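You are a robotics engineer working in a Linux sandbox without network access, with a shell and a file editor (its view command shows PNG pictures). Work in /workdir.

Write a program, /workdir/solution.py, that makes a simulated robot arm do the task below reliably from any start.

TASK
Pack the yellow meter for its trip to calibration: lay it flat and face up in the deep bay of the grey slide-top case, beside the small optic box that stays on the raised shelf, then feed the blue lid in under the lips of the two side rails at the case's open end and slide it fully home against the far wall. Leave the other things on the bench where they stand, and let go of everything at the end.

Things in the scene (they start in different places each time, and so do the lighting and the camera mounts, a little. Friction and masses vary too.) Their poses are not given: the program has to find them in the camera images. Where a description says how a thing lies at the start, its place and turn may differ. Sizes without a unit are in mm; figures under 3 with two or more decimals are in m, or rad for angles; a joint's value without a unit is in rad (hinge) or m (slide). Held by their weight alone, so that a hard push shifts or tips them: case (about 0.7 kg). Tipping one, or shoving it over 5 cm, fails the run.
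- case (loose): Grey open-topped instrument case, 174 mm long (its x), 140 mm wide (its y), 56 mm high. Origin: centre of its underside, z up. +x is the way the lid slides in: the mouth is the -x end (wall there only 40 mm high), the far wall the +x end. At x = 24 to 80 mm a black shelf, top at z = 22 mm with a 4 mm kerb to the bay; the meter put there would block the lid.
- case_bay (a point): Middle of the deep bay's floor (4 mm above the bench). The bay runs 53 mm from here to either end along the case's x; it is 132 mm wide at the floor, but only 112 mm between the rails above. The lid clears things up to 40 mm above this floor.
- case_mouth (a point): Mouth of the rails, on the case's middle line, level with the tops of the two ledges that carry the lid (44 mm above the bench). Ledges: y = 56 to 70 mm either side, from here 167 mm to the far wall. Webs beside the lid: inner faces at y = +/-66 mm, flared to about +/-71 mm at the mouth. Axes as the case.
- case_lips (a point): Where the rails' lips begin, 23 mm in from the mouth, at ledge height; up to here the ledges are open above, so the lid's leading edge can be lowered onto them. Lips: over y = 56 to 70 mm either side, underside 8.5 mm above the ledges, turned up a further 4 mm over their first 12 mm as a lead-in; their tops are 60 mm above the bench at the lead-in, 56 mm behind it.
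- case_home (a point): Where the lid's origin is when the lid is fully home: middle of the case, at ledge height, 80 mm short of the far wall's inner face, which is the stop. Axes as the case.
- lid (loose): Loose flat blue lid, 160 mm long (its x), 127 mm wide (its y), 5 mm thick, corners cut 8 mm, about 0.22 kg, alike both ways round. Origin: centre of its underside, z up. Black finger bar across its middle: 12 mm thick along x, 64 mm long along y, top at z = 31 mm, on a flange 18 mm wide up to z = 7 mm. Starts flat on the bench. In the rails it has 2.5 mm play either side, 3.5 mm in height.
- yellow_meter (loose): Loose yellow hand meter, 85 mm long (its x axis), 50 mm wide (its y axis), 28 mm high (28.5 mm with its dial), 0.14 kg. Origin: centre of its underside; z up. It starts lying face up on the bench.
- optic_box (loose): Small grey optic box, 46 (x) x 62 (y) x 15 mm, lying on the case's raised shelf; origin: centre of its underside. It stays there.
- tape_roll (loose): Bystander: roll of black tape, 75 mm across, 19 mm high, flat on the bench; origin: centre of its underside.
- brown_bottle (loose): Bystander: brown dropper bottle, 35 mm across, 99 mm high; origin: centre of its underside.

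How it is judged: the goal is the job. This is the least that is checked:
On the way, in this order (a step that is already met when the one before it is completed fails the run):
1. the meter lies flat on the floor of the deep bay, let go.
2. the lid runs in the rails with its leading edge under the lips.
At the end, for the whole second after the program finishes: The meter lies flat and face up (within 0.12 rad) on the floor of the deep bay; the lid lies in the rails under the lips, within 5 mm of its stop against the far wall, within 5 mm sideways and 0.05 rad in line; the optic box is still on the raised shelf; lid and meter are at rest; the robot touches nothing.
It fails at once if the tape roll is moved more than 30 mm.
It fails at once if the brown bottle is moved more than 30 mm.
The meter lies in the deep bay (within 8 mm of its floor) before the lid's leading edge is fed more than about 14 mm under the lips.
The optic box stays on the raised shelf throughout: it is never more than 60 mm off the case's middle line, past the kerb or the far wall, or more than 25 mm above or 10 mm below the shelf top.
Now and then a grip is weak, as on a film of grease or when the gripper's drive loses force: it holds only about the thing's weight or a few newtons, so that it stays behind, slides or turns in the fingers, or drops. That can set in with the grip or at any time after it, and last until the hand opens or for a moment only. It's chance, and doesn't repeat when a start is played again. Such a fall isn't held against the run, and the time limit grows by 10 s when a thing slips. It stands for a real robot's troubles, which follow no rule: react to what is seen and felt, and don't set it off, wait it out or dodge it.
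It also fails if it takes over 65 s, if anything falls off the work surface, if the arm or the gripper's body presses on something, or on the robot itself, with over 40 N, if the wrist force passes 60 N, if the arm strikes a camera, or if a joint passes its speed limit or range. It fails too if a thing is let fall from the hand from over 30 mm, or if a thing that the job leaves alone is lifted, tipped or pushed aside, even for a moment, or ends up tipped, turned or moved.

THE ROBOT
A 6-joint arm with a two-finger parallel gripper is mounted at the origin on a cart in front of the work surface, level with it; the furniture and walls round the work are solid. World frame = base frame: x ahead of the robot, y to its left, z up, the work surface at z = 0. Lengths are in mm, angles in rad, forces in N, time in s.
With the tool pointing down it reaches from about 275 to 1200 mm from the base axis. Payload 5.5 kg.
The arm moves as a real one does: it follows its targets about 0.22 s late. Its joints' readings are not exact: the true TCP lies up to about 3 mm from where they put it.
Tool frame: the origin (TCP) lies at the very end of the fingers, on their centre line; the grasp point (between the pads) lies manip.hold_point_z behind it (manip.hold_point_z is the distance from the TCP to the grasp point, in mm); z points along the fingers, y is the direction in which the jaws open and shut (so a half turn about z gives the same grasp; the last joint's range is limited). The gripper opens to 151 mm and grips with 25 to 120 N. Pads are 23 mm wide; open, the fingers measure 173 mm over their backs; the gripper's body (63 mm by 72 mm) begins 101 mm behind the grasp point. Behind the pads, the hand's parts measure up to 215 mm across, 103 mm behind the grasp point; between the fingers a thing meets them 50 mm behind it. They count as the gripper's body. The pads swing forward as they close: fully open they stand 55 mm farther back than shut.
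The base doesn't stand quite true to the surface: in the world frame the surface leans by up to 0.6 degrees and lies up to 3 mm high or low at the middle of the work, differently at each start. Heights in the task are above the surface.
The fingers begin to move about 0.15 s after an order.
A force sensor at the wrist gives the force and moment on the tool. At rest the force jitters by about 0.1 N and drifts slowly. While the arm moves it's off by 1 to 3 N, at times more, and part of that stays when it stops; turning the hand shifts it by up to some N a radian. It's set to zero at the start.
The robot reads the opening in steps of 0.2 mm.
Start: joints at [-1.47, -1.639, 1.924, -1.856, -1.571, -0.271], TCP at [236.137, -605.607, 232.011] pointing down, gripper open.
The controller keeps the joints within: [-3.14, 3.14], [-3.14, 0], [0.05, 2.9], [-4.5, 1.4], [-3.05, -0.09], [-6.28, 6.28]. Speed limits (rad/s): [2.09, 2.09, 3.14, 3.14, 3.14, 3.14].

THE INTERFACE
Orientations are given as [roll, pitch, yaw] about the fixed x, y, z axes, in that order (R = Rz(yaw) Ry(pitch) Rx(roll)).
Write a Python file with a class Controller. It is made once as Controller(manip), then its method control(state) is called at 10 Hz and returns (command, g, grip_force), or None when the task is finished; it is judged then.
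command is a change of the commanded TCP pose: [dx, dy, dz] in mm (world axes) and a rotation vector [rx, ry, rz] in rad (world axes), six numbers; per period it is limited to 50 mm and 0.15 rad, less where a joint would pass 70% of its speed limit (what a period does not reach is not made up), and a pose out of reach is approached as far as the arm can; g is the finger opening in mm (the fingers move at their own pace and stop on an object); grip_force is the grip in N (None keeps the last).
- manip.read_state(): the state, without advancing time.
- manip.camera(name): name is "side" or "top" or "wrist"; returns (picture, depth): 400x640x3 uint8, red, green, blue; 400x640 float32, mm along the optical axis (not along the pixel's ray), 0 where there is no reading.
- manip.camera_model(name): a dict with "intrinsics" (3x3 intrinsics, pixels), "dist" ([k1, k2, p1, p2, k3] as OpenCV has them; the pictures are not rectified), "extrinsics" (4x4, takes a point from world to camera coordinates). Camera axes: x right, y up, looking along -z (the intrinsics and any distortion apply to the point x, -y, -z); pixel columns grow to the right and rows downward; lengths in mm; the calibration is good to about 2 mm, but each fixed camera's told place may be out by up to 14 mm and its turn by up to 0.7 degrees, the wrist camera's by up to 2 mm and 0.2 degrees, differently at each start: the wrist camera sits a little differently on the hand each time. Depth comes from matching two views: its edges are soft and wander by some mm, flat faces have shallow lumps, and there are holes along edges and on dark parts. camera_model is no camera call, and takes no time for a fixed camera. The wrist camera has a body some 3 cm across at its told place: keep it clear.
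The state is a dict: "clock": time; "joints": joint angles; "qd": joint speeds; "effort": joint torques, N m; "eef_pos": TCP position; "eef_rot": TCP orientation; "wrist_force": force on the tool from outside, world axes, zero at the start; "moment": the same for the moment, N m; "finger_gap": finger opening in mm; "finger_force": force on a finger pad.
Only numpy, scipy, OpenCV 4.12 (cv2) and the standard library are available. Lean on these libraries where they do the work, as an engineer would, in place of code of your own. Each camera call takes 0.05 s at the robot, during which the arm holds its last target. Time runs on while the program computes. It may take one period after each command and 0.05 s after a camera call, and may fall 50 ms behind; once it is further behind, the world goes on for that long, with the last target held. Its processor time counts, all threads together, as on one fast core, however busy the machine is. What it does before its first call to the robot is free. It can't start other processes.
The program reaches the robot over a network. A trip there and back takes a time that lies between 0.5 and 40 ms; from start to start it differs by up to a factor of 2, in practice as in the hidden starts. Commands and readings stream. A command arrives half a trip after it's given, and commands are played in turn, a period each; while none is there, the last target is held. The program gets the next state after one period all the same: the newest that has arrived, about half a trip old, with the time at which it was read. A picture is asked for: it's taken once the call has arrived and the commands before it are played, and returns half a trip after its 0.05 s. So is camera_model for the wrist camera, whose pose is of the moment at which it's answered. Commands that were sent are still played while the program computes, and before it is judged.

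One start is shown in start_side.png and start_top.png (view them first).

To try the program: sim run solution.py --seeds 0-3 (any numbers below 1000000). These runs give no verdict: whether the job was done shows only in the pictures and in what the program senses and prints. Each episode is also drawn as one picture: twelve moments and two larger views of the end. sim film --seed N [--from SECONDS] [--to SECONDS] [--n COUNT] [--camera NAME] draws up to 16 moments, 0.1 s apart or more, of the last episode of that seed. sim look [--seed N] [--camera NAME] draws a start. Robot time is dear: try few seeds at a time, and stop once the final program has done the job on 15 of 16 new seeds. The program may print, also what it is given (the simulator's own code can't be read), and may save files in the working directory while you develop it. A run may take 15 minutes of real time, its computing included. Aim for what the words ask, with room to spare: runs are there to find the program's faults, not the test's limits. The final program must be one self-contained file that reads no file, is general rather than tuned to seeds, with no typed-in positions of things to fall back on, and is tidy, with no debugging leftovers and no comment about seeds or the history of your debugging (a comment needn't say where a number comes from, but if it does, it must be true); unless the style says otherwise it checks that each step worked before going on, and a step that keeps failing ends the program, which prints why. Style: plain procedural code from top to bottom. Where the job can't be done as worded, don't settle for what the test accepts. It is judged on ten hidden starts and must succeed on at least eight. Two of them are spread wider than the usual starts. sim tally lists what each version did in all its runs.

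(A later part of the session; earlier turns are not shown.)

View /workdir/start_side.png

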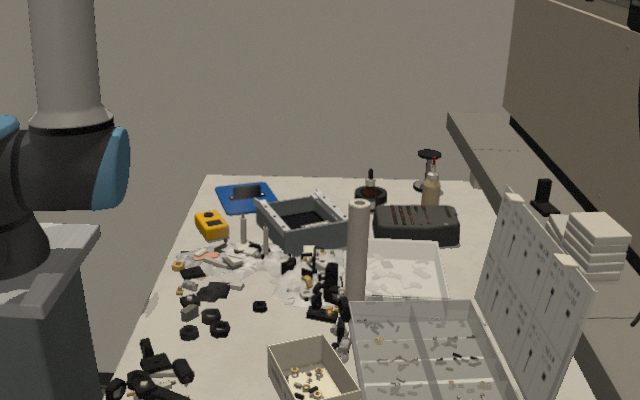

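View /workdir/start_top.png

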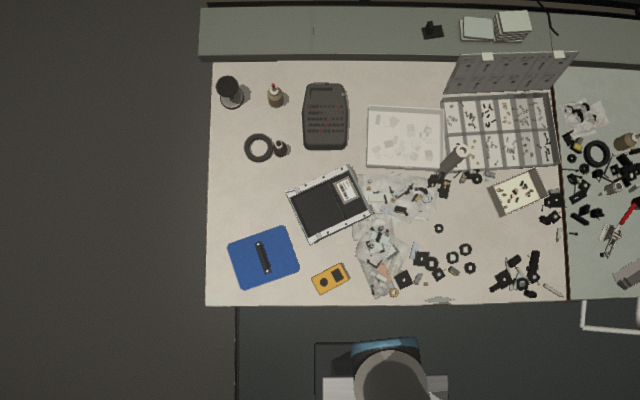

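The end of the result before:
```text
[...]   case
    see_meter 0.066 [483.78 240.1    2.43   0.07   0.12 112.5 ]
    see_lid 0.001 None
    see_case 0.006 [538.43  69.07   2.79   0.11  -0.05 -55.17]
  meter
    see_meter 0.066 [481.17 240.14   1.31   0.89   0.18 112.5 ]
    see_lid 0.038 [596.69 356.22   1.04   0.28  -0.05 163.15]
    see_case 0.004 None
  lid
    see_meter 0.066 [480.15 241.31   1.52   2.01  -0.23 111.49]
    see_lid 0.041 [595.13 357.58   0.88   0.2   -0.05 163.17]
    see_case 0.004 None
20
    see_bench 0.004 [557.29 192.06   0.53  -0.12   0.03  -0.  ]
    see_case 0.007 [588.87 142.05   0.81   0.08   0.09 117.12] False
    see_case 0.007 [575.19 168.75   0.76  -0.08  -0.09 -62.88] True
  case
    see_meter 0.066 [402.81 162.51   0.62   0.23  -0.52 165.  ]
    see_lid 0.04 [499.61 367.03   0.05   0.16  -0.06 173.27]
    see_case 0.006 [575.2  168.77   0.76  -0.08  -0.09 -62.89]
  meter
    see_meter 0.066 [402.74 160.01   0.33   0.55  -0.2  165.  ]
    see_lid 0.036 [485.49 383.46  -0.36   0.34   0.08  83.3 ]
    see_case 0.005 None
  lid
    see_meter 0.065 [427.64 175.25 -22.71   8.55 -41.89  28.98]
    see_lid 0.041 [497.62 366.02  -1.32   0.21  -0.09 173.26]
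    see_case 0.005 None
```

```bash
cd /workdir; cat > tail.py <<'E'

import pickle as _pk, hashlib as _hl
np.set_printoptions(precision=1,suppress=True,linewidth=170)
_LOG={'log':[],'views':[]}
def _f(T): return None if T is None else np.r_[T[:3,3],np.degrees(Rotation.from_matrix(T[:3,:3]).as_euler('xyz'))]
def _wrap(name,show):
    fn=globals()[name]
    def w(*a):
        r=fn(*a); print(f"  {_R[0].state['clock']:.1f} {name}",show(r,a)); return r
    globals()[name]=w
_R=[None]
_wrap('see',lambda r,a:(a[1].name,None if r is None else _f(inv(_R[0].case)@r)))
_wrap('see_hold',lambda r,a:_f(r@DOWN))
_wrap('track_case',lambda r,a:round(r,2))
_C=Controller
class _M:
    def __init__(s,m): s.m=m; s.read_state=m.read_state
    def camera(s,n): s.last=s.m.camera(n); return s.last
    def camera_model(s,n):
        c=s.m.camera_model(n); _LOG['views'].append((s.last,c,_R[0].state,_R[0].case)); return c
class Controller(_C):
    def __init__(s,m): super().__init__(_M(m)); _R[0]=s.robot
    def control(s,st):
        r=super().control(st); g=s.commands; names=[]
        while g is not None and g.gi_frame is not None: names.append(g.gi_code.co_name); g=g.gi_yieldfrom
        _LOG['log'].append((st,s.robot.target,s.robot.opening,'/'.join(names[2:-1]),s.robot.case,s.robot.free_force))
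        if r is None:
            h=_hl.md5(_LOG['views'][0][1]['extrinsics'].tobytes()).hexdigest()[:6]; print('log',h)
            _pk.dump(_LOG,open(f'/workdir/d/r_{h}.pkl','wb'))
        return r
E
cat > show.py <<'E'
import sys,pickle,numpy as np
np.set_printoptions(precision=1,suppress=True,linewidth=200,floatmode='fixed')
L=pickle.load(open(f'd/r_{sys.argv[1]}.pkl','rb'));a,b=map(float,sys.argv[2:4])
for st,T,g,n,c,f0 in L['log']:
    if a<=st['clock']<=b and c is not None:
        R=c[:3,:3];print(f"{st['clock']:.1f}",(st['eef_pos']-c[:3,3])@R,(T[:3,3]-st['eef_pos'])@R,'F',st['wrist_force']@R,f"{st['finger_gap']:.1f} {st['finger_force']:.0f}",n)
E
cat solution.py tail.py > dev.py; sim run dev.py --seeds 0
```

```text
seed 0: ran (35.11 s, 0.8 s of it while the program computed)
  peaks (forces smoothed over 0.04 s; joint_speed as a share of its limit): {'wrist_N': 16.75, 'joint_speed': 0.47}
  printed:
      5.3 see ('meter', array([  84.6, -138.7,    0.3,    0.9,   -0. , -173.6]))
      5.3 track_case 0.0
      9.7 see ('meter', array([  83.2, -140.4,   13.2,   -0.3,   -0.2, -173.6]))
      9.7 see_hold [ -1.4   1.4   3.8  -1.2   0.2 180. ]
      12.3 track_case 0.38
      12.3 see ('meter', array([-30.9,  -0.2,  77.7,   0.1,   0. , -92.1]))
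      12.3 see_hold [  -1.3    0.7    3.8   -1.1    0.2 -177.9]
      16.4 see ('meter', array([-29.3,   0. ,   3.7,  -0.2,  -0.4, -87.6]))
      16.4 track_case 0.2
      17.7 see ('lid', array([ -79.3, -185.1,   -0.7,    0.1,    0. ,  161.9]))
      17.7 track_case 0.0
      21.1 see ('lid', array([ -77.8, -186. ,   12. ,    0.1,    0. ,  162. ]))
      21.1 see_hold [ -0.1   1.7  12.9   0.   -0.  -90.1]
      24.0 track_case 1.42
      24.0 see ('lid', array([-157.1,    0.4,  113.8,   -0. ,    0.1,  179.9]))
      24.0 see_hold [ -0.1   1.8  12.9  -0.   -0.  -90. ]
      27.1 track_case 0.0
      27.1 see ('lid', array([-120.2,   -0.3,   45.3,    0. ,   -0. ,  180. ]))
      27.1 see_hold [ -0.2   1.8  12.9  -0.   -0.  -90. ]
      33.7 see ('lid', array([   1.6,   -0. ,   45. ,    0.1,   -0. , -179.8]))
      33.7 track_case 2.52
    done: the meter is in the bay and the lid is home
    log d1d851
seed 0 drawn, picture: /workdir/pics/film_30_0.png
1 run
```

```bash
cd /workdir; python3 show.py d1d851 5 34
```

View /workdir/pics/film_30_0.png

```text
5.0 [  79.3 -132.6  108.2] [ 1.0 -2.1 -0.5] F [ 0.6 -1.1 -0.2] 150.7 0 find_part/look_from_above/look/settle/wait
5.1 [  79.9 -133.8  107.9] [ 0.4 -0.9 -0.2] F [ 0.2 -1.2 -0.1] 150.7 0 find_part/look_from_above/look/settle/wait
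5.2 [  80.1 -134.3  107.8] [ 0.2 -0.4 -0.5] F [ 0.4 -0.9  0.1] 150.7 0 pick_up/grip/move
5.5 [  80.3 -134.7  107.7] [ 0.2 -0.1 -1.3] F [ 0.2 -0.9  0.1] 150.7 0 pick_up/grip/move
5.6 [  80.3 -134.7  107.6] [ 0.3 -0.3 -2.7] F [ 0.2 -0.9  0.1] 148.0 0 pick_up/grip/move
5.7 [  80.4 -134.7  107.2] [ 0.5 -0.4 -4.3] F [ 0.3 -0.5  0.3] 136.5 0 pick_up/grip/move
5.8 [  80.5 -134.8  106.3] [ 0.7 -0.5 -5.8] F [ 0.5 -0.9  0.2] 121.5 0 pick_up/grip/move
5.9 [  80.6 -134.9  105.0] [ 0.8 -0.6 -7.1] F [ 0.6 -0.7  0.5] 103.3 0 pick_up/grip/move
6.0 [  80.9 -135.1  103.2] [ 1.0 -0.7 -8.2] F [ 0.5 -0.5  0.3] 83.3 0 pick_up/grip/move
6.1 [  81.1 -135.2  101.0] [ 1.1 -0.8 -9.0] F [-0.5 -0.7  0.3] 72.2 0 pick_up/grip/move
6.2 [  81.4 -135.5   98.5] [ 1.1 -0.8 -9.5] F [ 0.1 -1.2  1.0] 72.0 0 pick_up/grip/move
6.3 [  81.8 -135.7   95.8] [ 1.2 -0.8 -9.8] F [-0.1 -1.4  0.2] 72.0 0 pick_up/grip/move
6.4 [  82.1 -135.9   92.9] [ 1.2 -0.9 -9.8] F [ 0.1 -0.3 -0.1] 72.0 0 pick_up/grip/move
6.5 [  82.5 -136.2   89.9] [ 1.1 -0.8 -9.5] F [-0.2 -0.9  0.2] 72.0 0 pick_up/grip/move
6.6 [  82.8 -136.4   87.0] [ 1.1 -0.8 -8.9] F [ 0.1 -1.1  0.0] 72.0 0 pick_up/grip/move
6.7 [  83.2 -136.6   84.1] [ 1.0 -0.7 -8.0] F [ 0.1 -0.2  0.3] 72.0 0 pick_up/grip/move
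6.8 [  83.5 -136.9   81.5] [ 0.8 -0.6 -6.9] F [ 0.1 -0.5 -0.1] 72.0 0 pick_up/grip/move
6.9 [  83.8 -137.1   79.1] [ 0.7 -0.5 -5.5] F [0.1 0.1 0.7] 72.0 0 pick_up/grip/move
7.0 [  84.0 -137.3   77.1] [ 0.5 -0.3 -3.8] F [-0.1 -0.1  0.3] 72.0 0 pick_up/grip/move
7.1 [  84.2 -137.4   75.5] [ 0.3 -0.2 -2.2] F [-0.1 -0.1  0.3] 72.0 0 pick_up/grip/settle/wait
7.2 [  84.3 -137.5   74.4] [ 0.1 -0.1 -1.1] F [-0.4 -0.2  0.1] 72.0 0 pick_up/grip/settle/wait
7.3 [  84.4 -137.6   73.8] [ 0.1 -0.1 -4.4] F [ 0.0  0.0 -0.2] 72.0 0 pick_up/grip/move
7.4 [  84.4 -137.6   73.5] [  0.0  -0.2 -14.0] F [-0.0  0.2  0.2] 72.0 0 pick_up/grip/move
7.5 [  84.5 -137.5   72.2] [  0.0  -0.5 -26.4] F [-0.2  0.0  0.6] 72.0 0 pick_up/grip/move
7.6 [  84.5 -137.4   67.8] [ -0.0  -0.8 -36.9] F [-0.2  0.3  0.4] 72.0 0 pick_up/grip/move
7.7 [  84.6 -137.4   59.4] [ -0.1  -1.0 -42.2] F [-0.2 -0.6  0.5] 72.0 0 pick_up/grip/move
7.8 [  84.6 -137.6   47.8] [ -0.0  -1.0 -40.6] F [-0.3 -0.1  0.4] 72.0 0 pick_up/grip/move
7.9 [  84.6 -137.8   34.8] [ -0.1  -0.9 -31.5] F [-0.6  0.3  0.3] 72.0 0 pick_up/grip/move
8.0 [  84.6 -138.1   22.5] [ -0.1  -0.6 -19.2] F [-0.0 -0.4 -0.7] 72.0 0 pick_up/grip/settle/wait
8.1 [  84.6 -138.5   13.1] [-0.0 -0.2 -9.8] F [-0.6  0.1 -0.9] 72.0 0 pick_up/grip/settle/wait
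8.2 [  84.5 -138.7    7.7] [ 0.0  0.0 -4.4] F [-0.4 -0.3 -0.5] 72.0 0 pick_up/grip/settle/wait
8.3 [  84.5 -138.7    5.2] [ 0.0  0.0 -1.9] F [-0.1  0.0 -0.2] 72.0 0 pick_up/grip/settle/wait
8.4 [  84.5 -138.7    4.1] [ 0.0  0.0 -0.8] F [ 0.2 -0.2 -0.1] 72.0 0 pick_up/grip/wait
8.5 [  84.5 -138.7    3.6] [ 0.0  0.0 -0.3] F [-0.0 -0.1  0.2] 72.0 0 pick_up/grip/wait
8.6 [  84.6 -138.6    3.5] [-0.0 -0.0 -0.2] F [ 0.0  0.0 -0.1] 68.2 0 pick_up/grip/wait
8.7 [  84.6 -138.7    3.4] [-0.0  0.0 -0.1] F [-0.0 -0.0 -0.2] 52.4 0 pick_up/grip/wait
8.8 [  84.8 -138.0    3.9] [-0.2 -0.6 -0.6] F [-0.6 -1.2  9.6] 48.2 53 pick_up/grip/wait
8.9 [  84.7 -138.0    3.9] [-0.2 -0.6  3.1] F [-0.6 -1.6 10.0] 48.2 53 pick_up/move
9.0 [  84.8 -138.0    3.9] [-0.3 -0.6  9.8] F [0.2 0.9 4.5] 48.2 53 pick_up/move
9.1 [  84.5 -138.7    4.5] [-0.1  0.0 12.8] F [ 0.1 -0.3 -1.9] 48.2 52 pick_up/move
9.2 [  84.4 -138.9    7.5] [-0.1  0.2  9.8] F [-0.0 -0.0 -1.6] 48.2 52 pick_up/look/settle/wait
9.3 [  84.4 -138.8   11.7] [-0.0  0.1  5.6] F [-0.1  0.1 -0.9] 48.2 52 pick_up/look/settle/wait
9.4 [  84.4 -138.7   14.6] [-0.0 -0.0  2.7] F [-0.1  0.1 -1.1] 48.2 52 pick_up/look/settle/wait
9.5 [  84.4 -138.7   16.1] [-0.0  0.0  1.2] F [ 0.1  0.0 -1.2] 48.2 52 pick_up/look/settle/wait
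9.6 [  84.4 -138.8   16.7] [-0.1  0.0 10.7] F [ 0.0  0.0 -1.5] 48.2 52 lay_in_bay/carry/move
9.8 [  84.3 -138.9   17.3] [-0.3  0.1 32.5] F [ 0.1  0.1 -2.2] 48.2 52 lay_in_bay/carry/move
9.9 [  84.2 -139.1   20.4] [-0.5  0.2 51.7] F [-0.2 -0.0 -3.3] 48.2 52 lay_in_bay/carry/move
10.0 [  84.1 -139.1   30.4] [-0.6  0.1 51.9] F [-1.1  0.0 -3.8] 48.2 52 lay_in_bay/carry/move
10.1 [  84.1 -138.7   46.6] [-1.8  1.3 35.7] F [-0.4  0.4 -2.0] 48.2 52 lay_in_bay/carry/move
10.2 [  84.0 -138.3   62.7] [-5.3  5.3 19.5] F [-0.8 -0.9  0.1] 48.2 52 lay_in_bay/carry/move
10.3 [  83.4 -137.8   73.3] [-10.5  11.8   8.9] F [ 0.3 -0.0 -0.4] 48.2 52 lay_in_bay/carry/move
10.4 [  81.7 -136.2   78.3] [-16.1  19.1   3.8] F [ 0.3 -0.3 -0.8] 48.2 52 lay_in_bay/carry/move
10.5 [  78.4 -132.5   80.5] [-21.5  26.0   1.6] F [ 0.6 -0.6 -0.8] 48.2 52 lay_in_bay/carry/move
10.6 [  73.5 -126.5   81.4] [-26.3  31.8   0.5] F [ 1.0 -0.1 -1.2] 48.2 52 lay_in_bay/carry/move
10.7 [  66.9 -118.4   81.8] [-30.1  36.4   0.0] F [ 0.8 -0.0 -1.1] 48.2 52 lay_in_bay/carry/move
10.8 [  59.0 -108.6   82.0] [-32.9  39.7  -0.2] F [ 1.3 -1.0 -1.7] 48.2 52 lay_in_bay/carry/move
10.9 [ 49.9 -97.5  82.1] [-34.6  41.6  -0.3] F [ 1.3 -0.3 -1.7] 48.2 52 lay_in_bay/carry/move
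11.0 [ 40.1 -85.4  82.1] [-35.1  42.2  -0.4] F [ 1.0 -0.4 -0.7] 48.2 52 lay_in_bay/carry/move
11.1 [ 29.8 -72.8  82.0] [-34.5  41.4  -0.5] F [ 0.3 -1.3 -1.1] 48.2 52 lay_in_bay/carry/move
11.2 [ 19.4 -60.0  82.0] [-32.8  39.2  -0.5] F [-0.5 -0.4 -1.3] 48.2 52 lay_in_bay/carry/move
11.3 [  9.1 -47.6  81.9] [-29.9  35.7  -0.4] F [ 0.2 -1.8 -1.3] 48.2 52 lay_in_bay/carry/move
11.4 [ -0.6 -35.8  81.8] [-25.9  30.9  -0.3] F [ 1.2 -0.8 -3.1] 48.2 52 lay_in_bay/carry/move
11.5 [ -9.4 -25.2  81.6] [-20.7  24.7  -0.3] F [ 0.1 -0.9 -2.3] 48.2 52 lay_in_bay/carry/move
11.6 [-17.0 -16.0  81.5] [-14.4  17.1  -0.2] F [ 0.3 -0.9 -0.8] 48.2 52 lay_in_bay/carry/move
11.7 [-23.1  -8.8  81.5] [-8.3  9.9 -0.1] F [ 0.4 -0.4 -0.6] 48.2 52 lay_in_bay/look/settle/wait
11.8 [-27.2  -3.9  81.4] [-4.2  5.0  0.0] F [-0.0 -1.2 -1.1] 48.2 52 lay_in_bay/look/settle/wait
11.9 [-29.5  -1.2  81.3] [-1.9  2.3  0.1] F [ 0.4 -0.4 -1.2] 48.2 52 lay_in_bay/look/settle/wait
12.0 [-30.6   0.0  81.3] [-0.8  1.1  0.1] F [ 0.5 -0.9 -1.6] 48.2 52 lay_in_bay/look/settle/wait
12.1 [-31.0   0.6  81.3] [-0.3  0.5  0.1] F [ 0.4 -0.7 -1.4] 48.2 52 lay_in_bay/look/settle/wait
12.2 [-31.6   1.0  81.5] [0.8 0.0 0.1] F [ 0.1 -0.9 -1.4] 48.2 52 lay_in_bay/move
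12.5 [-31.7   1.2  81.5] [ 1.0 -0.1 -2.3] F [-0.0 -0.9 -1.2] 48.2 52 lay_in_bay/move
12.6 [-31.4   1.1  81.4] [ 0.8 -0.0 -8.8] F [ 0.0 -0.8 -1.3] 48.2 52 lay_in_bay/move
12.7 [-31.0   1.1  80.7] [  0.6   0.0 -17.6] F [ 0.4 -1.1 -1.0] 48.2 52 lay_in_bay/move
12.8 [-30.8   1.1  77.9] [  0.5   0.0 -26.1] F [ 0.0 -1.1 -0.6] 48.2 52 lay_in_bay/move
12.9 [-30.7   1.2  72.3] [  0.5  -0.0 -32.3] F [-0.0 -1.2 -0.6] 48.2 52 lay_in_bay/move
13.0 [-30.5   1.2  64.1] [  0.4  -0.0 -35.4] F [ 0.7 -0.9 -0.7] 48.2 52 lay_in_bay/move
13.1 [-30.4   1.3  54.1] [  0.4  -0.0 -34.9] F [ 0.3 -0.1 -0.9] 48.2 52 lay_in_bay/move
13.2 [-30.2   1.3  43.2] [  0.4   0.0 -30.6] F [-0.0 -0.8 -1.2] 48.2 52 lay_in_bay/move
13.3 [-30.1   1.2  32.6] [  0.3   0.1 -22.4] F [ 0.2 -1.0 -2.1] 48.2 52 lay_in_bay/move
13.4 [-30.0   1.2  23.5] [  0.2   0.1 -13.2] F [ 0.3 -0.7 -2.2] 48.2 52 lay_in_bay/settle/wait
13.5 [-29.9   1.0  16.8] [ 0.1  0.2 -6.6] F [-0.2 -1.2 -1.9] 48.2 52 lay_in_bay/settle/wait
13.6 [-29.9   1.0  13.1] [ 0.0  0.3 -2.9] F [ 0.3 -0.8 -1.8] 48.2 52 lay_in_bay/settle/wait
13.7 [-29.9   1.1  11.4] [ 0.0  0.2 -1.1] F [ 0.2 -0.7 -1.5] 48.2 52 lay_in_bay/settle/wait
13.8 [-29.9   1.1  10.7] [ 0.0  0.2 -0.9] F [ 0.2 -0.8 -1.3] 48.2 52 lay_in_bay/creep
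13.9 [-29.8   1.1  10.3] [ 0.0  0.2 -1.1] F [ 0.2 -0.8 -1.4] 48.2 52 lay_in_bay/creep
14.0 [-29.8   1.2  10.1] [ 0.0  0.1 -1.3] F [ 0.1 -1.0 -1.0] 48.2 52 lay_in_bay/creep
14.1 [-29.8   1.2   9.7] [ 0.0  0.1 -1.5] F [ 0.1 -0.9 -1.1] 48.2 52 lay_in_bay/creep
14.2 [-29.8   1.2   9.2] [ 0.0  0.1 -1.5] F [ 0.1 -0.9 -1.2] 48.2 52 lay_in_bay/creep
14.3 [-29.8   1.2   8.8] [ 0.0  0.1 -1.5] F [ 0.2 -0.9 -1.3] 48.2 52 lay_in_bay/creep
14.4 [-29.8   1.2   8.3] [ 0.0  0.1 -1.5] F [ 0.4 -1.0 -1.3] 48.2 52 lay_in_bay/creep
14.5 [-29.8   1.2   7.8] [ 0.0  0.1 -1.5] F [ 0.2 -0.9 -1.2] 48.2 52 lay_in_bay/creep
14.6 [-29.8   1.2   7.3] [0.0 0.0 0.0] F [-0.0 -2.1  3.6] 48.2 53 lay_in_bay/creep
14.7 [-29.8   1.6   7.3] [-0.0 -0.4  0.1] F [-0.0 -3.8  9.8] 48.2 53 lay_in_bay/let_go/wait
14.8 [-29.8   1.7   7.3] [-0.0 -0.5  0.0] F [ 0.1 -1.1  4.5] 48.2 53 lay_in_bay/let_go/wait
14.9 [-29.8   1.5   7.3] [-0.0 -0.3  0.0] F [ 0.3 -1.3 -0.4] 52.0 0 lay_in_bay/let_go/wait
15.0 [-29.8   1.3   7.3] [-0.0 -0.0  0.1] F [ 0.2 -0.9 -0.1] 61.1 0 lay_in_bay/let_go/wait
15.1 [-29.8   1.2   7.3] [-0.2 -0.1 11.7] F [ 0.1 -0.9  0.0] 61.2 0 find_part/look_from_above/move
15.2 [-29.8   1.1   7.5] [-0.5 -0.1 37.2] F [ 0.1 -0.9 -0.7] 61.2 0 find_part/look_from_above/move
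15.3 [-29.8   0.9  10.9] [-0.7  0.1 59.4] F [ 0.1 -0.8 -1.8] 61.2 0 find_part/look_from_above/move
15.4 [-30.0   0.9  22.4] [-0.8  0.1 59.7] F [ 0.8 -0.9 -1.3] 61.2 0 find_part/look_from_above/move
15.5 [-30.2   1.3  41.1] [-0.9 -0.5 65.9] F [ 0.2 -1.2  0.7] 61.2 0 find_part/look_from_above/move
15.6 [-30.4   1.7  60.1] [-0.6 -0.9 46.9] F [ 0.9 -1.0 -0.1] 61.2 0 find_part/look_from_above/look/settle/wait
15.7 [-30.7   1.6  78.9] [-0.4 -0.7 28.1] F [ 0.6 -0.4  0.5] 65.1 0 find_part/look_from_above/look/settle/wait
15.8 [-30.8   1.8  93.9] [-0.2 -1.0 13.1] F [-0.0 -0.3  1.5] 80.8 0 find_part/look_from_above/look/settle/wait
15.9 [-30.9   1.5 101.4] [-0.1 -0.6  5.6] F [ 0.2 -0.5  0.8] 96.8 0 find_part/look_from_above/look/settle/wait
16.0 [-31.0   1.2 104.7] [-0.1 -0.3  2.4] F [ 0.1 -0.9  0.6] 112.9 0 find_part/look_from_above/look/settle/wait
16.1 [-31.0   1.0 106.1] [-0.0 -0.1  1.0] F [ 0.4 -0.7  0.1] 128.6 0 find_part/look_from_above/look/settle/wait
16.2 [-31.0   1.0 106.7] [-0.0 -0.1  0.4] F [ 0.3 -0.9 -0.0] 142.1 0 find_part/look_from_above/look/settle/wait
16.3 [-31.0   1.1 106.8] [ -3.6 -13.3   0.1] F [ 0.2 -0.9  0.2] 150.5 0 find_part/look_from_above/move
16.5 [-31.1   0.8 107.0] [-12.6 -46.3  -0.3] F [ 0.3 -0.2  0.0] 150.7 0 find_part/look_from_above/move
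16.6 [-32.2  -3.3 107.0] [-23.2 -85.2  -0.7] F [ 0.7  1.6 -0.2] 150.7 0 find_part/look_from_above/move
16.7 [-36.2 -17.9 107.1] [ -30.9 -113.8   -1.1] F [0.1 2.0 0.1] 150.7 0 find_part/look_from_above/move
16.8 [-43.9 -44.9 107.5] [ -32.3 -120.0   -1.7] F [0.4 1.2 0.1] 150.7 0 find_part/look_from_above/move
16.9 [-53.9 -80.3 107.9] [-25.9 -97.8  -2.2] F [ 1.4  0.2 -0.3] 150.7 0 find_part/look_from_above/move
17.0 [ -64.1 -117.0  107.9] [-15.7 -61.1  -2.2] F [ 0.0 -3.0  1.5] 150.7 0 find_part/look_from_above/look/settle/wait
17.1 [ -71.9 -146.3  107.3] [ -7.9 -31.9  -1.6] F [-0.9 -3.1  1.3] 150.7 0 find_part/look_from_above/look/settle/wait
17.2 [ -76.3 -163.7  106.6] [ -3.5 -14.5  -0.9] F [ 0.2 -2.3 -0.1] 150.7 0 find_part/look_from_above/look/settle/wait
17.3 [ -78.3 -171.8  106.2] [-1.5 -6.3 -0.5] F [ 0.1 -1.6 -0.3] 150.7 0 find_part/look_from_above/look/settle/wait
17.4 [ -79.2 -175.5  105.9] [-0.6 -2.7 -0.2] F [ 0.3 -1.3 -0.4] 150.7 0 find_part/look_from_above/look/settle/wait
17.5 [ -79.5 -177.0  105.8] [-0.3 -1.1 -0.1] F [ 0.2 -1.0 -0.6] 150.7 0 find_part/look_from_above/look/settle/wait
17.6 [ -79.7 -177.7  105.8] [-0.0 -1.5 -3.9] F [ 0.1 -0.9 -0.4] 150.7 0 pick_up/grip/move
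17.9 [ -79.7 -178.1  105.7] [  0.2  -3.5 -12.2] F [ 0.1 -0.8  0.1] 150.7 0 pick_up/grip/move
18.0 [ -79.7 -178.3  104.5] [  0.4  -5.6 -19.4] F [-0.3 -0.6  1.0] 148.0 0 pick_up/grip/move
18.1 [ -79.6 -179.4  100.7] [  0.4  -5.6 -19.4] F [-0.6 -0.7  0.6] 136.5 0 pick_up/grip/move
18.2 [ -79.5 -181.1   94.6] [  0.3  -3.9 -13.3] F [ 0.4 -0.9 -0.6] 121.5 0 pick_up/grip/settle/wait
18.3 [ -79.4 -182.9   88.5] [ 0.2 -2.0 -7.2] F [ 0.4 -0.9 -0.7] 103.3 0 pick_up/grip/settle/wait
18.4 [ -79.3 -184.1   84.6] [ 0.0 -0.8 -3.3] F [ 0.3 -0.7  0.0] 83.3 0 pick_up/grip/settle/wait
18.5 [ -79.2 -184.6   82.7] [ 0.0 -0.3 -1.4] F [ 0.1 -0.6 -0.5] 67.2 0 pick_up/grip/settle/wait
18.6 [ -79.2 -184.8   81.9] [-0.0 -0.1 -0.6] F [-0.1 -0.8  0.1] 51.3 0 pick_up/grip/settle/wait
18.7 [ -79.2 -184.9   81.5] [-0.0 -0.1 -4.1] F [ 0.0 -0.8 -0.2] 36.5 0 pick_up/grip/move
18.8 [ -79.2 -184.9   81.4] [ -0.0  -0.1 -13.9] F [-0.0 -0.9  0.3] 36.1 0 pick_up/grip/move
18.9 [ -79.2 -184.8   80.1] [  0.0  -0.2 -26.4] F [-0.2 -0.7  0.6] 35.9 0 pick_up/grip/move
19.0 [ -79.3 -184.7   75.7] [  0.0  -0.3 -36.9] F [-0.1 -0.8  0.5] 35.9 0 pick_up/grip/move
19.1 [ -79.2 -184.6   67.4] [ -0.0  -0.5 -42.2] F [ 0.1 -1.5  0.5] 35.9 0 pick_up/grip/move
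19.2 [ -79.2 -184.6   55.8] [ -0.0  -0.5 -40.6] F [ 0.3 -1.0  0.7] 35.9 0 pick_up/grip/move
19.3 [ -79.2 -184.6   42.8] [ -0.0  -0.5 -31.5] F [-0.2 -1.6 -0.4] 35.9 0 pick_up/grip/move
19.4 [ -79.2 -184.7   30.5] [ -0.0  -0.3 -19.2] F [ 0.2 -0.8 -1.2] 35.9 0 pick_up/grip/settle/wait
19.5 [ -79.2 -185.0   21.1] [-0.0 -0.1 -9.8] F [ 0.0 -1.3 -0.9] 35.9 0 pick_up/grip/settle/wait
19.6 [ -79.2 -185.1   15.7] [-0.0  0.1 -4.4] F [ 0.2 -0.6 -0.4] 35.9 0 pick_up/grip/settle/wait
19.7 [ -79.2 -185.1   13.2] [-0.0  0.1 -1.9] F [-0.3 -0.8 -0.4] 35.9 0 pick_up/grip/settle/wait
19.8 [ -79.2 -185.1   12.1] [-0.0  0.0 -0.8] F [ 0.1 -0.7  0.1] 35.9 0 pick_up/grip/wait
19.9 [ -79.2 -185.1   11.6] [-0.0  0.0 -0.3] F [ 0.2 -0.9 -0.0] 35.9 0 pick_up/grip/wait
20.0 [ -79.2 -185.1   11.4] [-0.0  0.0 -0.1] F [ 0.1 -0.6  0.1] 32.3 0 pick_up/grip/wait
20.1 [ -79.2 -185.0   11.4] [-0.0 -0.0 -0.1] F [ 0.0 -0.6 -0.0] 16.3 0 pick_up/grip/wait
20.2 [ -79.2 -184.4   11.9] [-0.0 -0.7 -0.6] F [ 0.1 -2.8 11.1] 8.4 51 pick_up/grip/wait
20.3 [ -79.2 -184.3   11.9] [-0.1 -0.7  3.0] F [-0.0 -3.1 11.5] 8.4 51 pick_up/move
20.4 [ -79.2 -184.3   12.0] [-0.1 -0.8  9.7] F [ 0.0 -0.3  5.8] 8.4 50 pick_up/move
20.5 [ -79.2 -185.2   12.5] [-0.2  0.1 12.8] F [ 0.1 -1.0 -3.1] 8.3 50 pick_up/move
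20.6 [ -79.3 -185.4   15.5] [-0.1  0.3  9.8] F [ 0.0 -0.7 -2.7] 8.3 50 pick_up/look/settle/wait
20.7 [ -79.3 -185.3   19.6] [-0.1  0.2  5.7] F [ 0.1 -0.5 -2.5] 8.3 50 pick_up/look/settle/wait
20.8 [ -79.4 -185.2   22.6] [-0.0  0.1  2.7] F [-0.1 -1.0 -2.2] 8.3 50 pick_up/look/settle/wait
20.9 [ -79.4 -185.2   24.0] [-0.0  0.1  1.3] F [ 0.1 -0.7 -2.3] 8.3 50 pick_up/look/settle/wait
21.0 [ -79.4 -185.3   24.7] [-0.1  0.1  6.2] F [ 0.1 -0.7 -2.6] 8.3 50 carry/move
21.2 [ -79.4 -185.4   25.1] [-0.3  0.2 20.2] F [ 0.1 -0.7 -2.8] 8.3 50 carry/move
21.3 [ -79.4 -185.5   26.9] [-0.5  0.2 38.2] F [ 0.2 -0.3 -3.3] 8.3 50 carry/move
21.4 [ -79.5 -185.6   33.1] [-0.7  0.3 53.4] F [-0.1 -0.8 -3.2] 8.3 50 carry/move
21.5 [ -79.6 -185.4   45.0] [-0.8  0.0 61.3] F [ 0.0 -1.1 -3.5] 8.3 50 carry/move
21.6 [ -79.9 -185.1   61.5] [-0.7 -0.3 59.1] F [-0.5 -1.3 -3.5] 8.3 50 carry/move
21.7 [ -80.1 -184.8   80.2] [-0.6 -0.6 46.0] F [-0.7 -0.8 -2.6] 8.3 51 carry/move
21.8 [ -80.3 -184.7   98.0] [-2.6  4.4 28.2] F [-0.5 -0.4 -1.0] 8.3 51 carry/move
21.9 [ -80.5 -184.7  111.7] [-8.4 18.5 14.5] F [ 0.6 -0.7 -0.6] 8.3 51 carry/move
22.0 [ -81.3 -183.3  119.6] [-16.5  37.8   6.6] F [-0.1 -1.5 -1.6] 8.3 51 carry/move
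22.1 [ -84.0 -177.5  123.3] [-24.7  57.2   2.8] F [ 0.8 -2.1 -1.9] 8.3 51 carry/move
22.2 [ -89.0 -165.6  125.2] [-31.3  72.7   0.9] F [ 0.0 -2.6 -3.0] 8.3 51 carry/move
22.3 [ -96.5 -147.7  126.2] [-35.6  82.3  -0.1] F [ 0.6 -2.4 -1.6] 8.3 51 carry/move
22.4 [-105.9 -125.3  126.8] [-37.0  85.0  -0.8] F [-0.8 -1.6 -2.8] 8.3 51 carry/move
22.5 [-116.5 -100.1  127.1] [-35.3  80.6  -1.2] F [-0.7 -1.3 -2.5] 8.3 51 carry/move
22.6 [-127.5  -74.4  127.2] [-30.3  68.9  -1.3] F [-0.0 -0.7 -1.9] 8.3 51 carry/move
22.7 [-138.0  -50.2  127.0] [-22.1  49.9  -1.1] F [-0.5 -0.6 -2.0] 8.3 51 carry/move
22.8 [-146.9  -29.8  126.7] [-13.2  29.5  -0.7] F [-0.4  0.0 -1.7] 8.3 51 enter_rails/check_lid/look/settle/wait
22.9 [-153.3  -15.3  126.3] [-6.8 15.0 -0.3] F [-0.7  1.4 -2.8] 8.3 51 enter_rails/check_lid/look/settle/wait
23.0 [-156.9   -7.2  126.0] [-3.2  6.9 -0.1] F [-0.5 -0.5 -2.8] 8.3 51 enter_rails/check_lid/look/settle/wait
23.1 [-158.7   -3.4  125.8] [-1.4  3.1  0.2] F [ 0.2 -0.9 -2.1] 8.3 51 enter_rails/check_lid/look/settle/wait
23.2 [-159.5   -1.7  125.7] [-0.6  1.4  0.2] F [-0.1 -0.9 -2.5] 8.3 51 enter_rails/check_lid/look/settle/wait
23.3 [-159.8   -1.1  125.7] [-0.3  0.8  0.3] F [ 1.3 -1.6 -2.2] 8.3 50 enter_rails/check_lid/look/settle/wait
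23.4 [-159.8   -0.8  125.6] [-0.3  0.5  0.3] F [ 2.0 -1.8 -2.2] 8.3 51 enter_rails/check_lid/look/settle/wait
23.5 [-159.8   -0.7  125.6] [-0.3  0.4  0.3] F [ 2.4 -2.0 -2.0] 8.3 51 enter_rails/check_lid/look/settle/wait
23.6 [-159.8   -0.7  125.6] [-0.3  0.4  0.3] F [ 2.5 -2.0 -2.0] 8.3 51 enter_rails/check_lid/look/settle/wait
23.7 [-159.8   -0.7  125.6] [-0.3  0.4  0.4] F [ 2.6 -2.2 -2.1] 8.3 51 enter_rails/check_lid/look/settle/wait
23.8 [-159.8   -0.7  125.6] [-0.3  0.4  0.3] F [ 2.6 -2.1 -2.1] 8.3 51 enter_rails/check_lid/look/settle/wait
23.9 [-159.8   -0.7  125.6] [-0.3  0.4  0.3] F [ 2.6 -2.2 -2.1] 8.3 51 enter_rails/check_lid/look/settle/wait
24.0 [-158.9    0.5  126.6] [-0.3  0.2 -7.2] F [ 2.5 -2.1 -2.1] 8.3 51 enter_rails/move
24.2 [-158.9    0.6  126.5] [ -0.2  -0.1 -23.8] F [ 2.9 -2.2 -1.4] 8.3 51 enter_rails/move
24.3 [-158.9    0.8  124.4] [ -0.1  -0.6 -38.3] F [ 3.4 -1.5 -0.4] 8.3 51 enter_rails/move
24.4 [-158.9    0.9  116.9] [ -0.1  -0.9 -38.5] F [ 3.5 -1.7 -0.4] 8.3 51 enter_rails/move
24.5 [-158.8    0.7  104.7] [ -0.2  -0.6 -27.3] F [ 3.8 -1.7 -1.7] 8.3 51 enter_rails/move
24.6 [-158.8    0.2   92.5] [ -0.2  -0.1 -18.0] F [ 2.6 -1.4 -2.0] 8.3 51 enter_rails/move
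24.7 [-158.8   -0.2   84.3] [ -0.2   0.3 -13.7] F [ 2.2 -1.7 -2.5] 8.3 51 enter_rails/move
24.8 [-158.7   -0.2   79.4] [ -0.1   0.3 -13.0] F [ 2.4 -1.7 -1.7] 8.3 51 enter_rails/move
24.9 [-158.7   -0.1   75.4] [ -0.1   0.2 -13.0] F [ 2.4 -1.5 -1.7] 8.3 51 enter_rails/move
25.0 [-158.7   -0.1   71.5] [ -0.1   0.2 -11.9] F [ 2.8 -1.7 -1.8] 8.3 51 enter_rails/move
25.1 [-158.6   -0.1   67.5] [-0.1  0.2 -9.0] F [ 2.3 -1.5 -1.9] 8.3 51 enter_rails/move
25.2 [-158.6   -0.1   63.8] [-0.2  0.3 -5.3] F [ 2.4 -1.3 -1.8] 8.3 51 enter_rails/settle/wait
25.3 [-158.6   -0.1   61.1] [-0.2  0.3 -2.6] F [ 2.3 -1.4 -1.9] 8.3 51 enter_rails/settle/wait
25.4 [-158.6   -0.2   59.5] [-0.2  0.3 -1.0] F [ 2.2 -1.2 -1.9] 8.3 51 enter_rails/settle/wait
25.5 [-158.6   -0.1   58.8] [ 0.5  0.3 -0.3] F [ 2.1 -1.2 -1.9] 8.3 51 enter_rails/feed
25.6 [-158.5   -0.1   58.5] [2.5 0.3 0.0] F [ 2.3 -1.3 -1.8] 8.3 51 enter_rails/feed
25.7 [-158.3   -0.1   58.3] [5.3 0.2 0.1] F [ 1.2 -1.0 -1.9] 8.3 51 enter_rails/feed
25.8 [-157.6   -0.1   58.3] [8.4 0.2 0.2] F [-0.0 -1.1 -2.4] 8.3 51 enter_rails/feed
25.9 [-155.9   -0.1   58.3] [11.0  0.2  0.2] F [-0.1 -0.9 -2.5] 8.3 51 enter_rails/feed
26.0 [-153.2   -0.1   58.3] [12.9  0.2  0.2] F [-0.1 -1.0 -2.2] 8.3 51 enter_rails/feed
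26.1 [-149.8   -0.1   58.3] [14.1  0.2  0.2] F [ 0.2 -0.8 -1.9] 8.3 51 enter_rails/feed
26.2 [-145.8   -0.1   58.2] [14.4  0.2  0.2] F [ 0.3 -1.2 -2.9] 8.3 51 enter_rails/feed
26.3 [-141.5   -0.1   58.3] [13.9  0.2  0.2] F [ 0.0 -0.7 -2.7] 8.3 51 enter_rails/feed
26.4 [-137.1   -0.1   58.2] [12.6  0.2  0.2] F [ 0.7 -0.7 -2.3] 8.3 51 enter_rails/feed
26.5 [-132.9   -0.1   58.3] [10.4  0.2  0.2] F [ 0.0 -0.9 -2.1] 8.3 51 enter_rails/feed
26.6 [-129.2   -0.1   58.3] [7.4 0.2 0.2] F [ 0.1 -1.1 -2.1] 8.3 51 enter_rails/feed
26.7 [-126.1   -0.1   58.2] [4.3 0.2 0.2] F [ 0.0 -0.9 -2.5] 8.3 51 enter_rails/check_lid/look/settle/wait
26.8 [-123.9   -0.1   58.3] [2.2 0.2 0.2] F [ 0.4 -1.0 -2.3] 8.3 51 enter_rails/check_lid/look/settle/wait
26.9 [-122.7   -0.1   58.2] [0.9 0.2 0.2] F [ 0.3 -1.1 -2.5] 8.3 51 enter_rails/check_lid/look/settle/wait
27.0 [-122.2   -0.1   58.2] [0.4 0.3 0.3] F [ 0.1 -1.0 -2.3] 8.3 51 move
27.2 [-121.8   -0.1   58.2] [1.0 0.3 0.3] F [-0.0 -0.8 -2.4] 8.3 51 feed
27.3 [-121.8   -0.1   58.3] [3.7 0.3 0.3] F [-0.0 -0.7 -2.4] 8.3 51 feed
27.4 [-121.4   -0.1   58.3] [7.5 0.3 0.2] F [-0.2 -0.8 -2.4] 8.3 51 feed
27.5 [-120.3   -0.0   58.3] [11.6  0.2  0.2] F [-0.2 -0.6 -2.4] 8.3 51 feed
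27.6 [-117.9   -0.0   58.3] [15.2  0.2  0.2] F [-0.4 -1.1 -2.2] 8.3 51 feed
27.7 [-114.2   -0.0   58.3] [18.1  0.2  0.2] F [-0.1 -1.0 -2.3] 8.3 51 feed
27.8 [-109.5    0.0   58.3] [20.1  0.2  0.2] F [-0.2 -1.1 -2.1] 8.3 51 feed
27.9 [-103.9    0.0   58.3] [21.0  0.2  0.2] F [ 0.4 -1.2 -2.3] 8.3 51 feed
28.0 [-97.8   0.0  58.3] [20.9  0.2  0.2] F [ 0.2 -0.6 -1.8] 8.3 51 feed
28.1 [-91.4   0.0  58.3] [19.8  0.2  0.2] F [-0.2 -0.3 -3.0] 8.3 51 feed
28.2 [-85.1   0.0  58.3] [17.6  0.2  0.2] F [ 0.2 -1.2 -2.9] 8.3 51 feed
28.3 [-79.2   0.0  58.3] [14.4  0.2  0.2] F [-0.1 -0.9 -2.4] 8.3 51 feed
28.4 [-73.9   0.0  58.3] [10.1  0.2  0.2] F [ 0.5 -1.4 -2.4] 8.3 51 feed
28.5 [-69.7   0.0  58.3] [5.9 0.2 0.2] F [ 0.6 -1.0 -2.5] 8.3 51 settle/wait
28.6 [-66.7  -0.0  58.3] [3.0 0.2 0.2] F [ 0.4 -0.8 -2.5] 8.3 51 settle/wait
28.7 [-65.1  -0.0  58.3] [1.3 0.2 0.2] F [ 0.1 -1.0 -2.3] 8.3 51 push_home/let_go/wait
28.8 [-64.3  -0.0  58.3] [0.6 0.2 0.2] F [ 0.1 -0.9 -2.5] 8.3 51 push_home/let_go/wait
28.9 [-64.0  -0.0  58.3] [0.2 0.2 0.2] F [ 0.2 -1.1 -1.1] 12.1 1 push_home/let_go/wait
29.0 [-63.9   0.2  58.5] [0.1 0.0 0.0] F [ 0.0 -0.8  0.0] 14.2 0 push_home/let_go/wait
29.1 [-63.8   0.2  58.5] [ 0.9 -0.0 -0.0] F [ 0.2 -0.8  0.1] 14.2 0 push_home/move
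29.2 [-63.8   0.2  58.5] [ 3.4 -0.0 -0.0] F [ 0.1 -0.9 -0.1] 14.2 0 push_home/move
29.3 [-63.5   0.2  58.5] [ 7.0 -0.0 -0.0] F [-0.2 -0.9  0.2] 14.2 0 push_home/move
29.4 [-62.4   0.2  58.5] [10.9 -0.0 -0.0] F [-0.7 -0.8  0.1] 14.2 0 push_home/move
29.5 [-60.2   0.2  58.5] [14.5 -0.0 -0.0] F [-1.4 -1.0  0.1] 14.2 0 push_home/move
29.6 [-56.8   0.2  58.6] [17.4 -0.0 -0.0] F [-1.0 -0.8  0.0] 14.2 0 push_home/move
29.7 [-52.3   0.3  58.6] [19.5 -0.1 -0.1] F [-1.2 -0.6  0.8] 14.2 0 push_home/move
29.8 [-47.0   0.3  58.6] [20.8 -0.1 -0.1] F [-0.9 -0.8  0.6] 14.2 0 push_home/move
29.9 [-41.0   0.3  58.6] [21.2 -0.1 -0.1] F [-1.1 -0.5  0.5] 14.2 0 push_home/move
30.0 [-34.7   0.3  58.6] [20.7 -0.1 -0.1] F [-0.4 -1.0  0.7] 14.2 0 push_home/move
30.1 [-28.3   0.3  58.6] [19.2 -0.1 -0.1] F [-0.6 -1.1  1.4] 14.2 0 push_home/move
30.2 [-22.1   0.3  58.6] [16.9 -0.1 -0.1] F [-0.4 -0.7  0.3] 14.2 0 push_home/move
30.3 [-16.4   0.3  58.6] [13.7 -0.1 -0.1] F [-0.5 -0.6  0.4] 14.2 0 push_home/move
30.4 [-11.4   0.3  58.6] [ 9.6 -0.1 -0.1] F [-0.0 -0.6  0.6] 14.2 0 push_home/move
30.5 [-7.4  0.3 58.6] [ 5.6 -0.1 -0.1] F [-0.3 -0.9  1.1] 14.2 0 push_home/settle/wait
30.6 [-4.6  0.3 58.6] [ 2.8 -0.1 -0.1] F [-0.5 -1.1  0.7] 14.2 0 push_home/settle/wait
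30.7 [-3.1  0.3 58.6] [ 1.3 -0.1 -0.1] F [-0.9 -1.1  1.0] 14.2 0 push_home/settle/wait
30.8 [-2.4  0.3 58.6] [ 1.3 -0.1 -0.1] F [-0.7 -0.8  1.1] 14.2 0 push_home/creep
30.9 [-2.1  0.3 58.6] [ 1.7 -0.1 -0.1] F [-0.6 -1.0  1.3] 14.2 0 push_home/creep
31.0 [-1.7  0.3 58.6] [ 2.0 -0.1 -0.1] F [-0.7 -0.8  0.9] 14.2 0 push_home/creep
31.1 [-1.2  0.3 58.6] [ 2.2 -0.1 -0.1] F [-0.8 -0.9  1.1] 14.2 0 push_home/creep
31.2 [-0.6  0.3 58.6] [ 2.3 -0.1 -0.1] F [-0.9 -0.6  0.8] 14.2 0 push_home/creep
31.3 [ 0.1  0.3 58.6] [ 2.4 -0.1 -0.1] F [-0.7 -0.9  1.1] 14.2 0 push_home/creep
31.4 [ 0.7  0.3 58.6] [ 2.4 -0.1 -0.1] F [-1.9 -1.3  1.8] 14.2 1 push_home/creep
31.5 [ 1.2  0.3 58.6] [0.0 0.0 0.0] F [-3.5 -1.0  1.9] 14.2 2 push_home/creep
31.6 [ 1.9  0.3 58.6] [-0.6 -0.0 -0.0] F [-3.3 -1.1  1.8] 14.2 2 push_home/wait
31.7 [ 1.8  0.3 58.6] [-0.6 -0.0 -0.0] F [-2.1 -0.8  0.8] 14.2 1 push_home/wait
31.8 [ 1.6  0.3 58.6] [-1.9 -0.0 -0.0] F [ 0.1 -0.9  0.1] 14.2 0 push_home/move
31.9 [ 1.4  0.3 58.6] [-3.2 -0.0  0.0] F [ 0.2 -0.8 -0.0] 14.2 0 push_home/move
32.0 [ 0.9  0.3 58.6] [-2.6 -0.0 -0.0] F [ 0.0 -0.7  0.1] 14.2 0 push_home/let_go/wait
32.1 [-0.2  0.3 58.6] [-1.6  0.0  0.0] F [ 0.1 -1.0  0.3] 14.2 0 push_home/let_go/wait
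32.2 [-1.0  0.3 58.6] [-0.8 -0.0 -0.0] F [ 0.0 -0.9 -0.1] 18.0 0 push_home/let_go/wait
32.3 [-1.4  0.3 58.6] [-0.4 -0.0 -0.0] F [ 0.2 -0.8 -0.0] 30.0 0 push_home/let_go/wait
32.4 [-1.6  0.3 58.6] [-0.3 -0.1 12.3] F [ 0.1 -0.9  0.1] 30.1 0 find_part/look_from_above/move
32.5 [-1.7  0.2 58.8] [-0.4 -0.0 24.6] F [ 0.1 -0.9 -0.6] 30.1 0 find_part/look_from_above/move
32.6 [-1.8  0.0 62.3] [-0.6  0.1 46.1] F [ 0.4 -0.9 -0.6] 30.1 0 find_part/look_from_above/move
32.7 [-1.9  0.1 70.4] [-0.5  0.0 37.9] F [ 0.1 -0.5 -0.8] 30.1 0 find_part/look_from_above/look/settle/wait
32.8 [-2.0  0.2 84.1] [-0.4 -0.1 24.3] F [ 0.8 -0.8  0.4] 34.0 0 find_part/look_from_above/look/settle/wait
32.9 [-2.2  0.7 96.8] [-0.2 -0.6 11.5] F [ 0.3 -1.0  0.9] 49.9 0 find_part/look_from_above/look/settle/wait
33.0 [ -2.3   0.6 103.4] [-0.1 -0.5  5.0] F [ 0.1 -0.8  0.5] 65.9 0 find_part/look_from_above/look/settle/wait
33.1 [ -2.4   0.3 106.2] [-0.0 -0.2  2.1] F [ 0.0 -0.5  0.1] 81.8 0 find_part/look_from_above/look/settle/wait
33.2 [ -2.4   0.2 107.5] [-0.0 -0.1  0.9] F [ 0.2 -0.6  0.2] 97.9 0 find_part/look_from_above/look/settle/wait
33.3 [ -2.4   0.2 108.0] [-0.0 -0.1  0.3] F [ 0.2 -0.7  0.5] 113.9 0 find_part/look_from_above/look/settle/wait
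33.4 [ -2.4   0.1 108.2] [-0.0 -0.0  0.1] F [ 0.2 -0.7  0.1] 129.6 0 find_part/look_from_above/look/settle/wait
33.5 [ -2.4   0.1 108.3] [-0.0 -0.0  0.1] F [ 0.1 -0.8 -0.1] 142.8 0 find_part/look_from_above/look/settle/wait
33.6 [ -4.7  -0.9 107.2] [-0.0 -0.0  0.0] F [ 0.1 -0.7  0.1] 150.7 0
```

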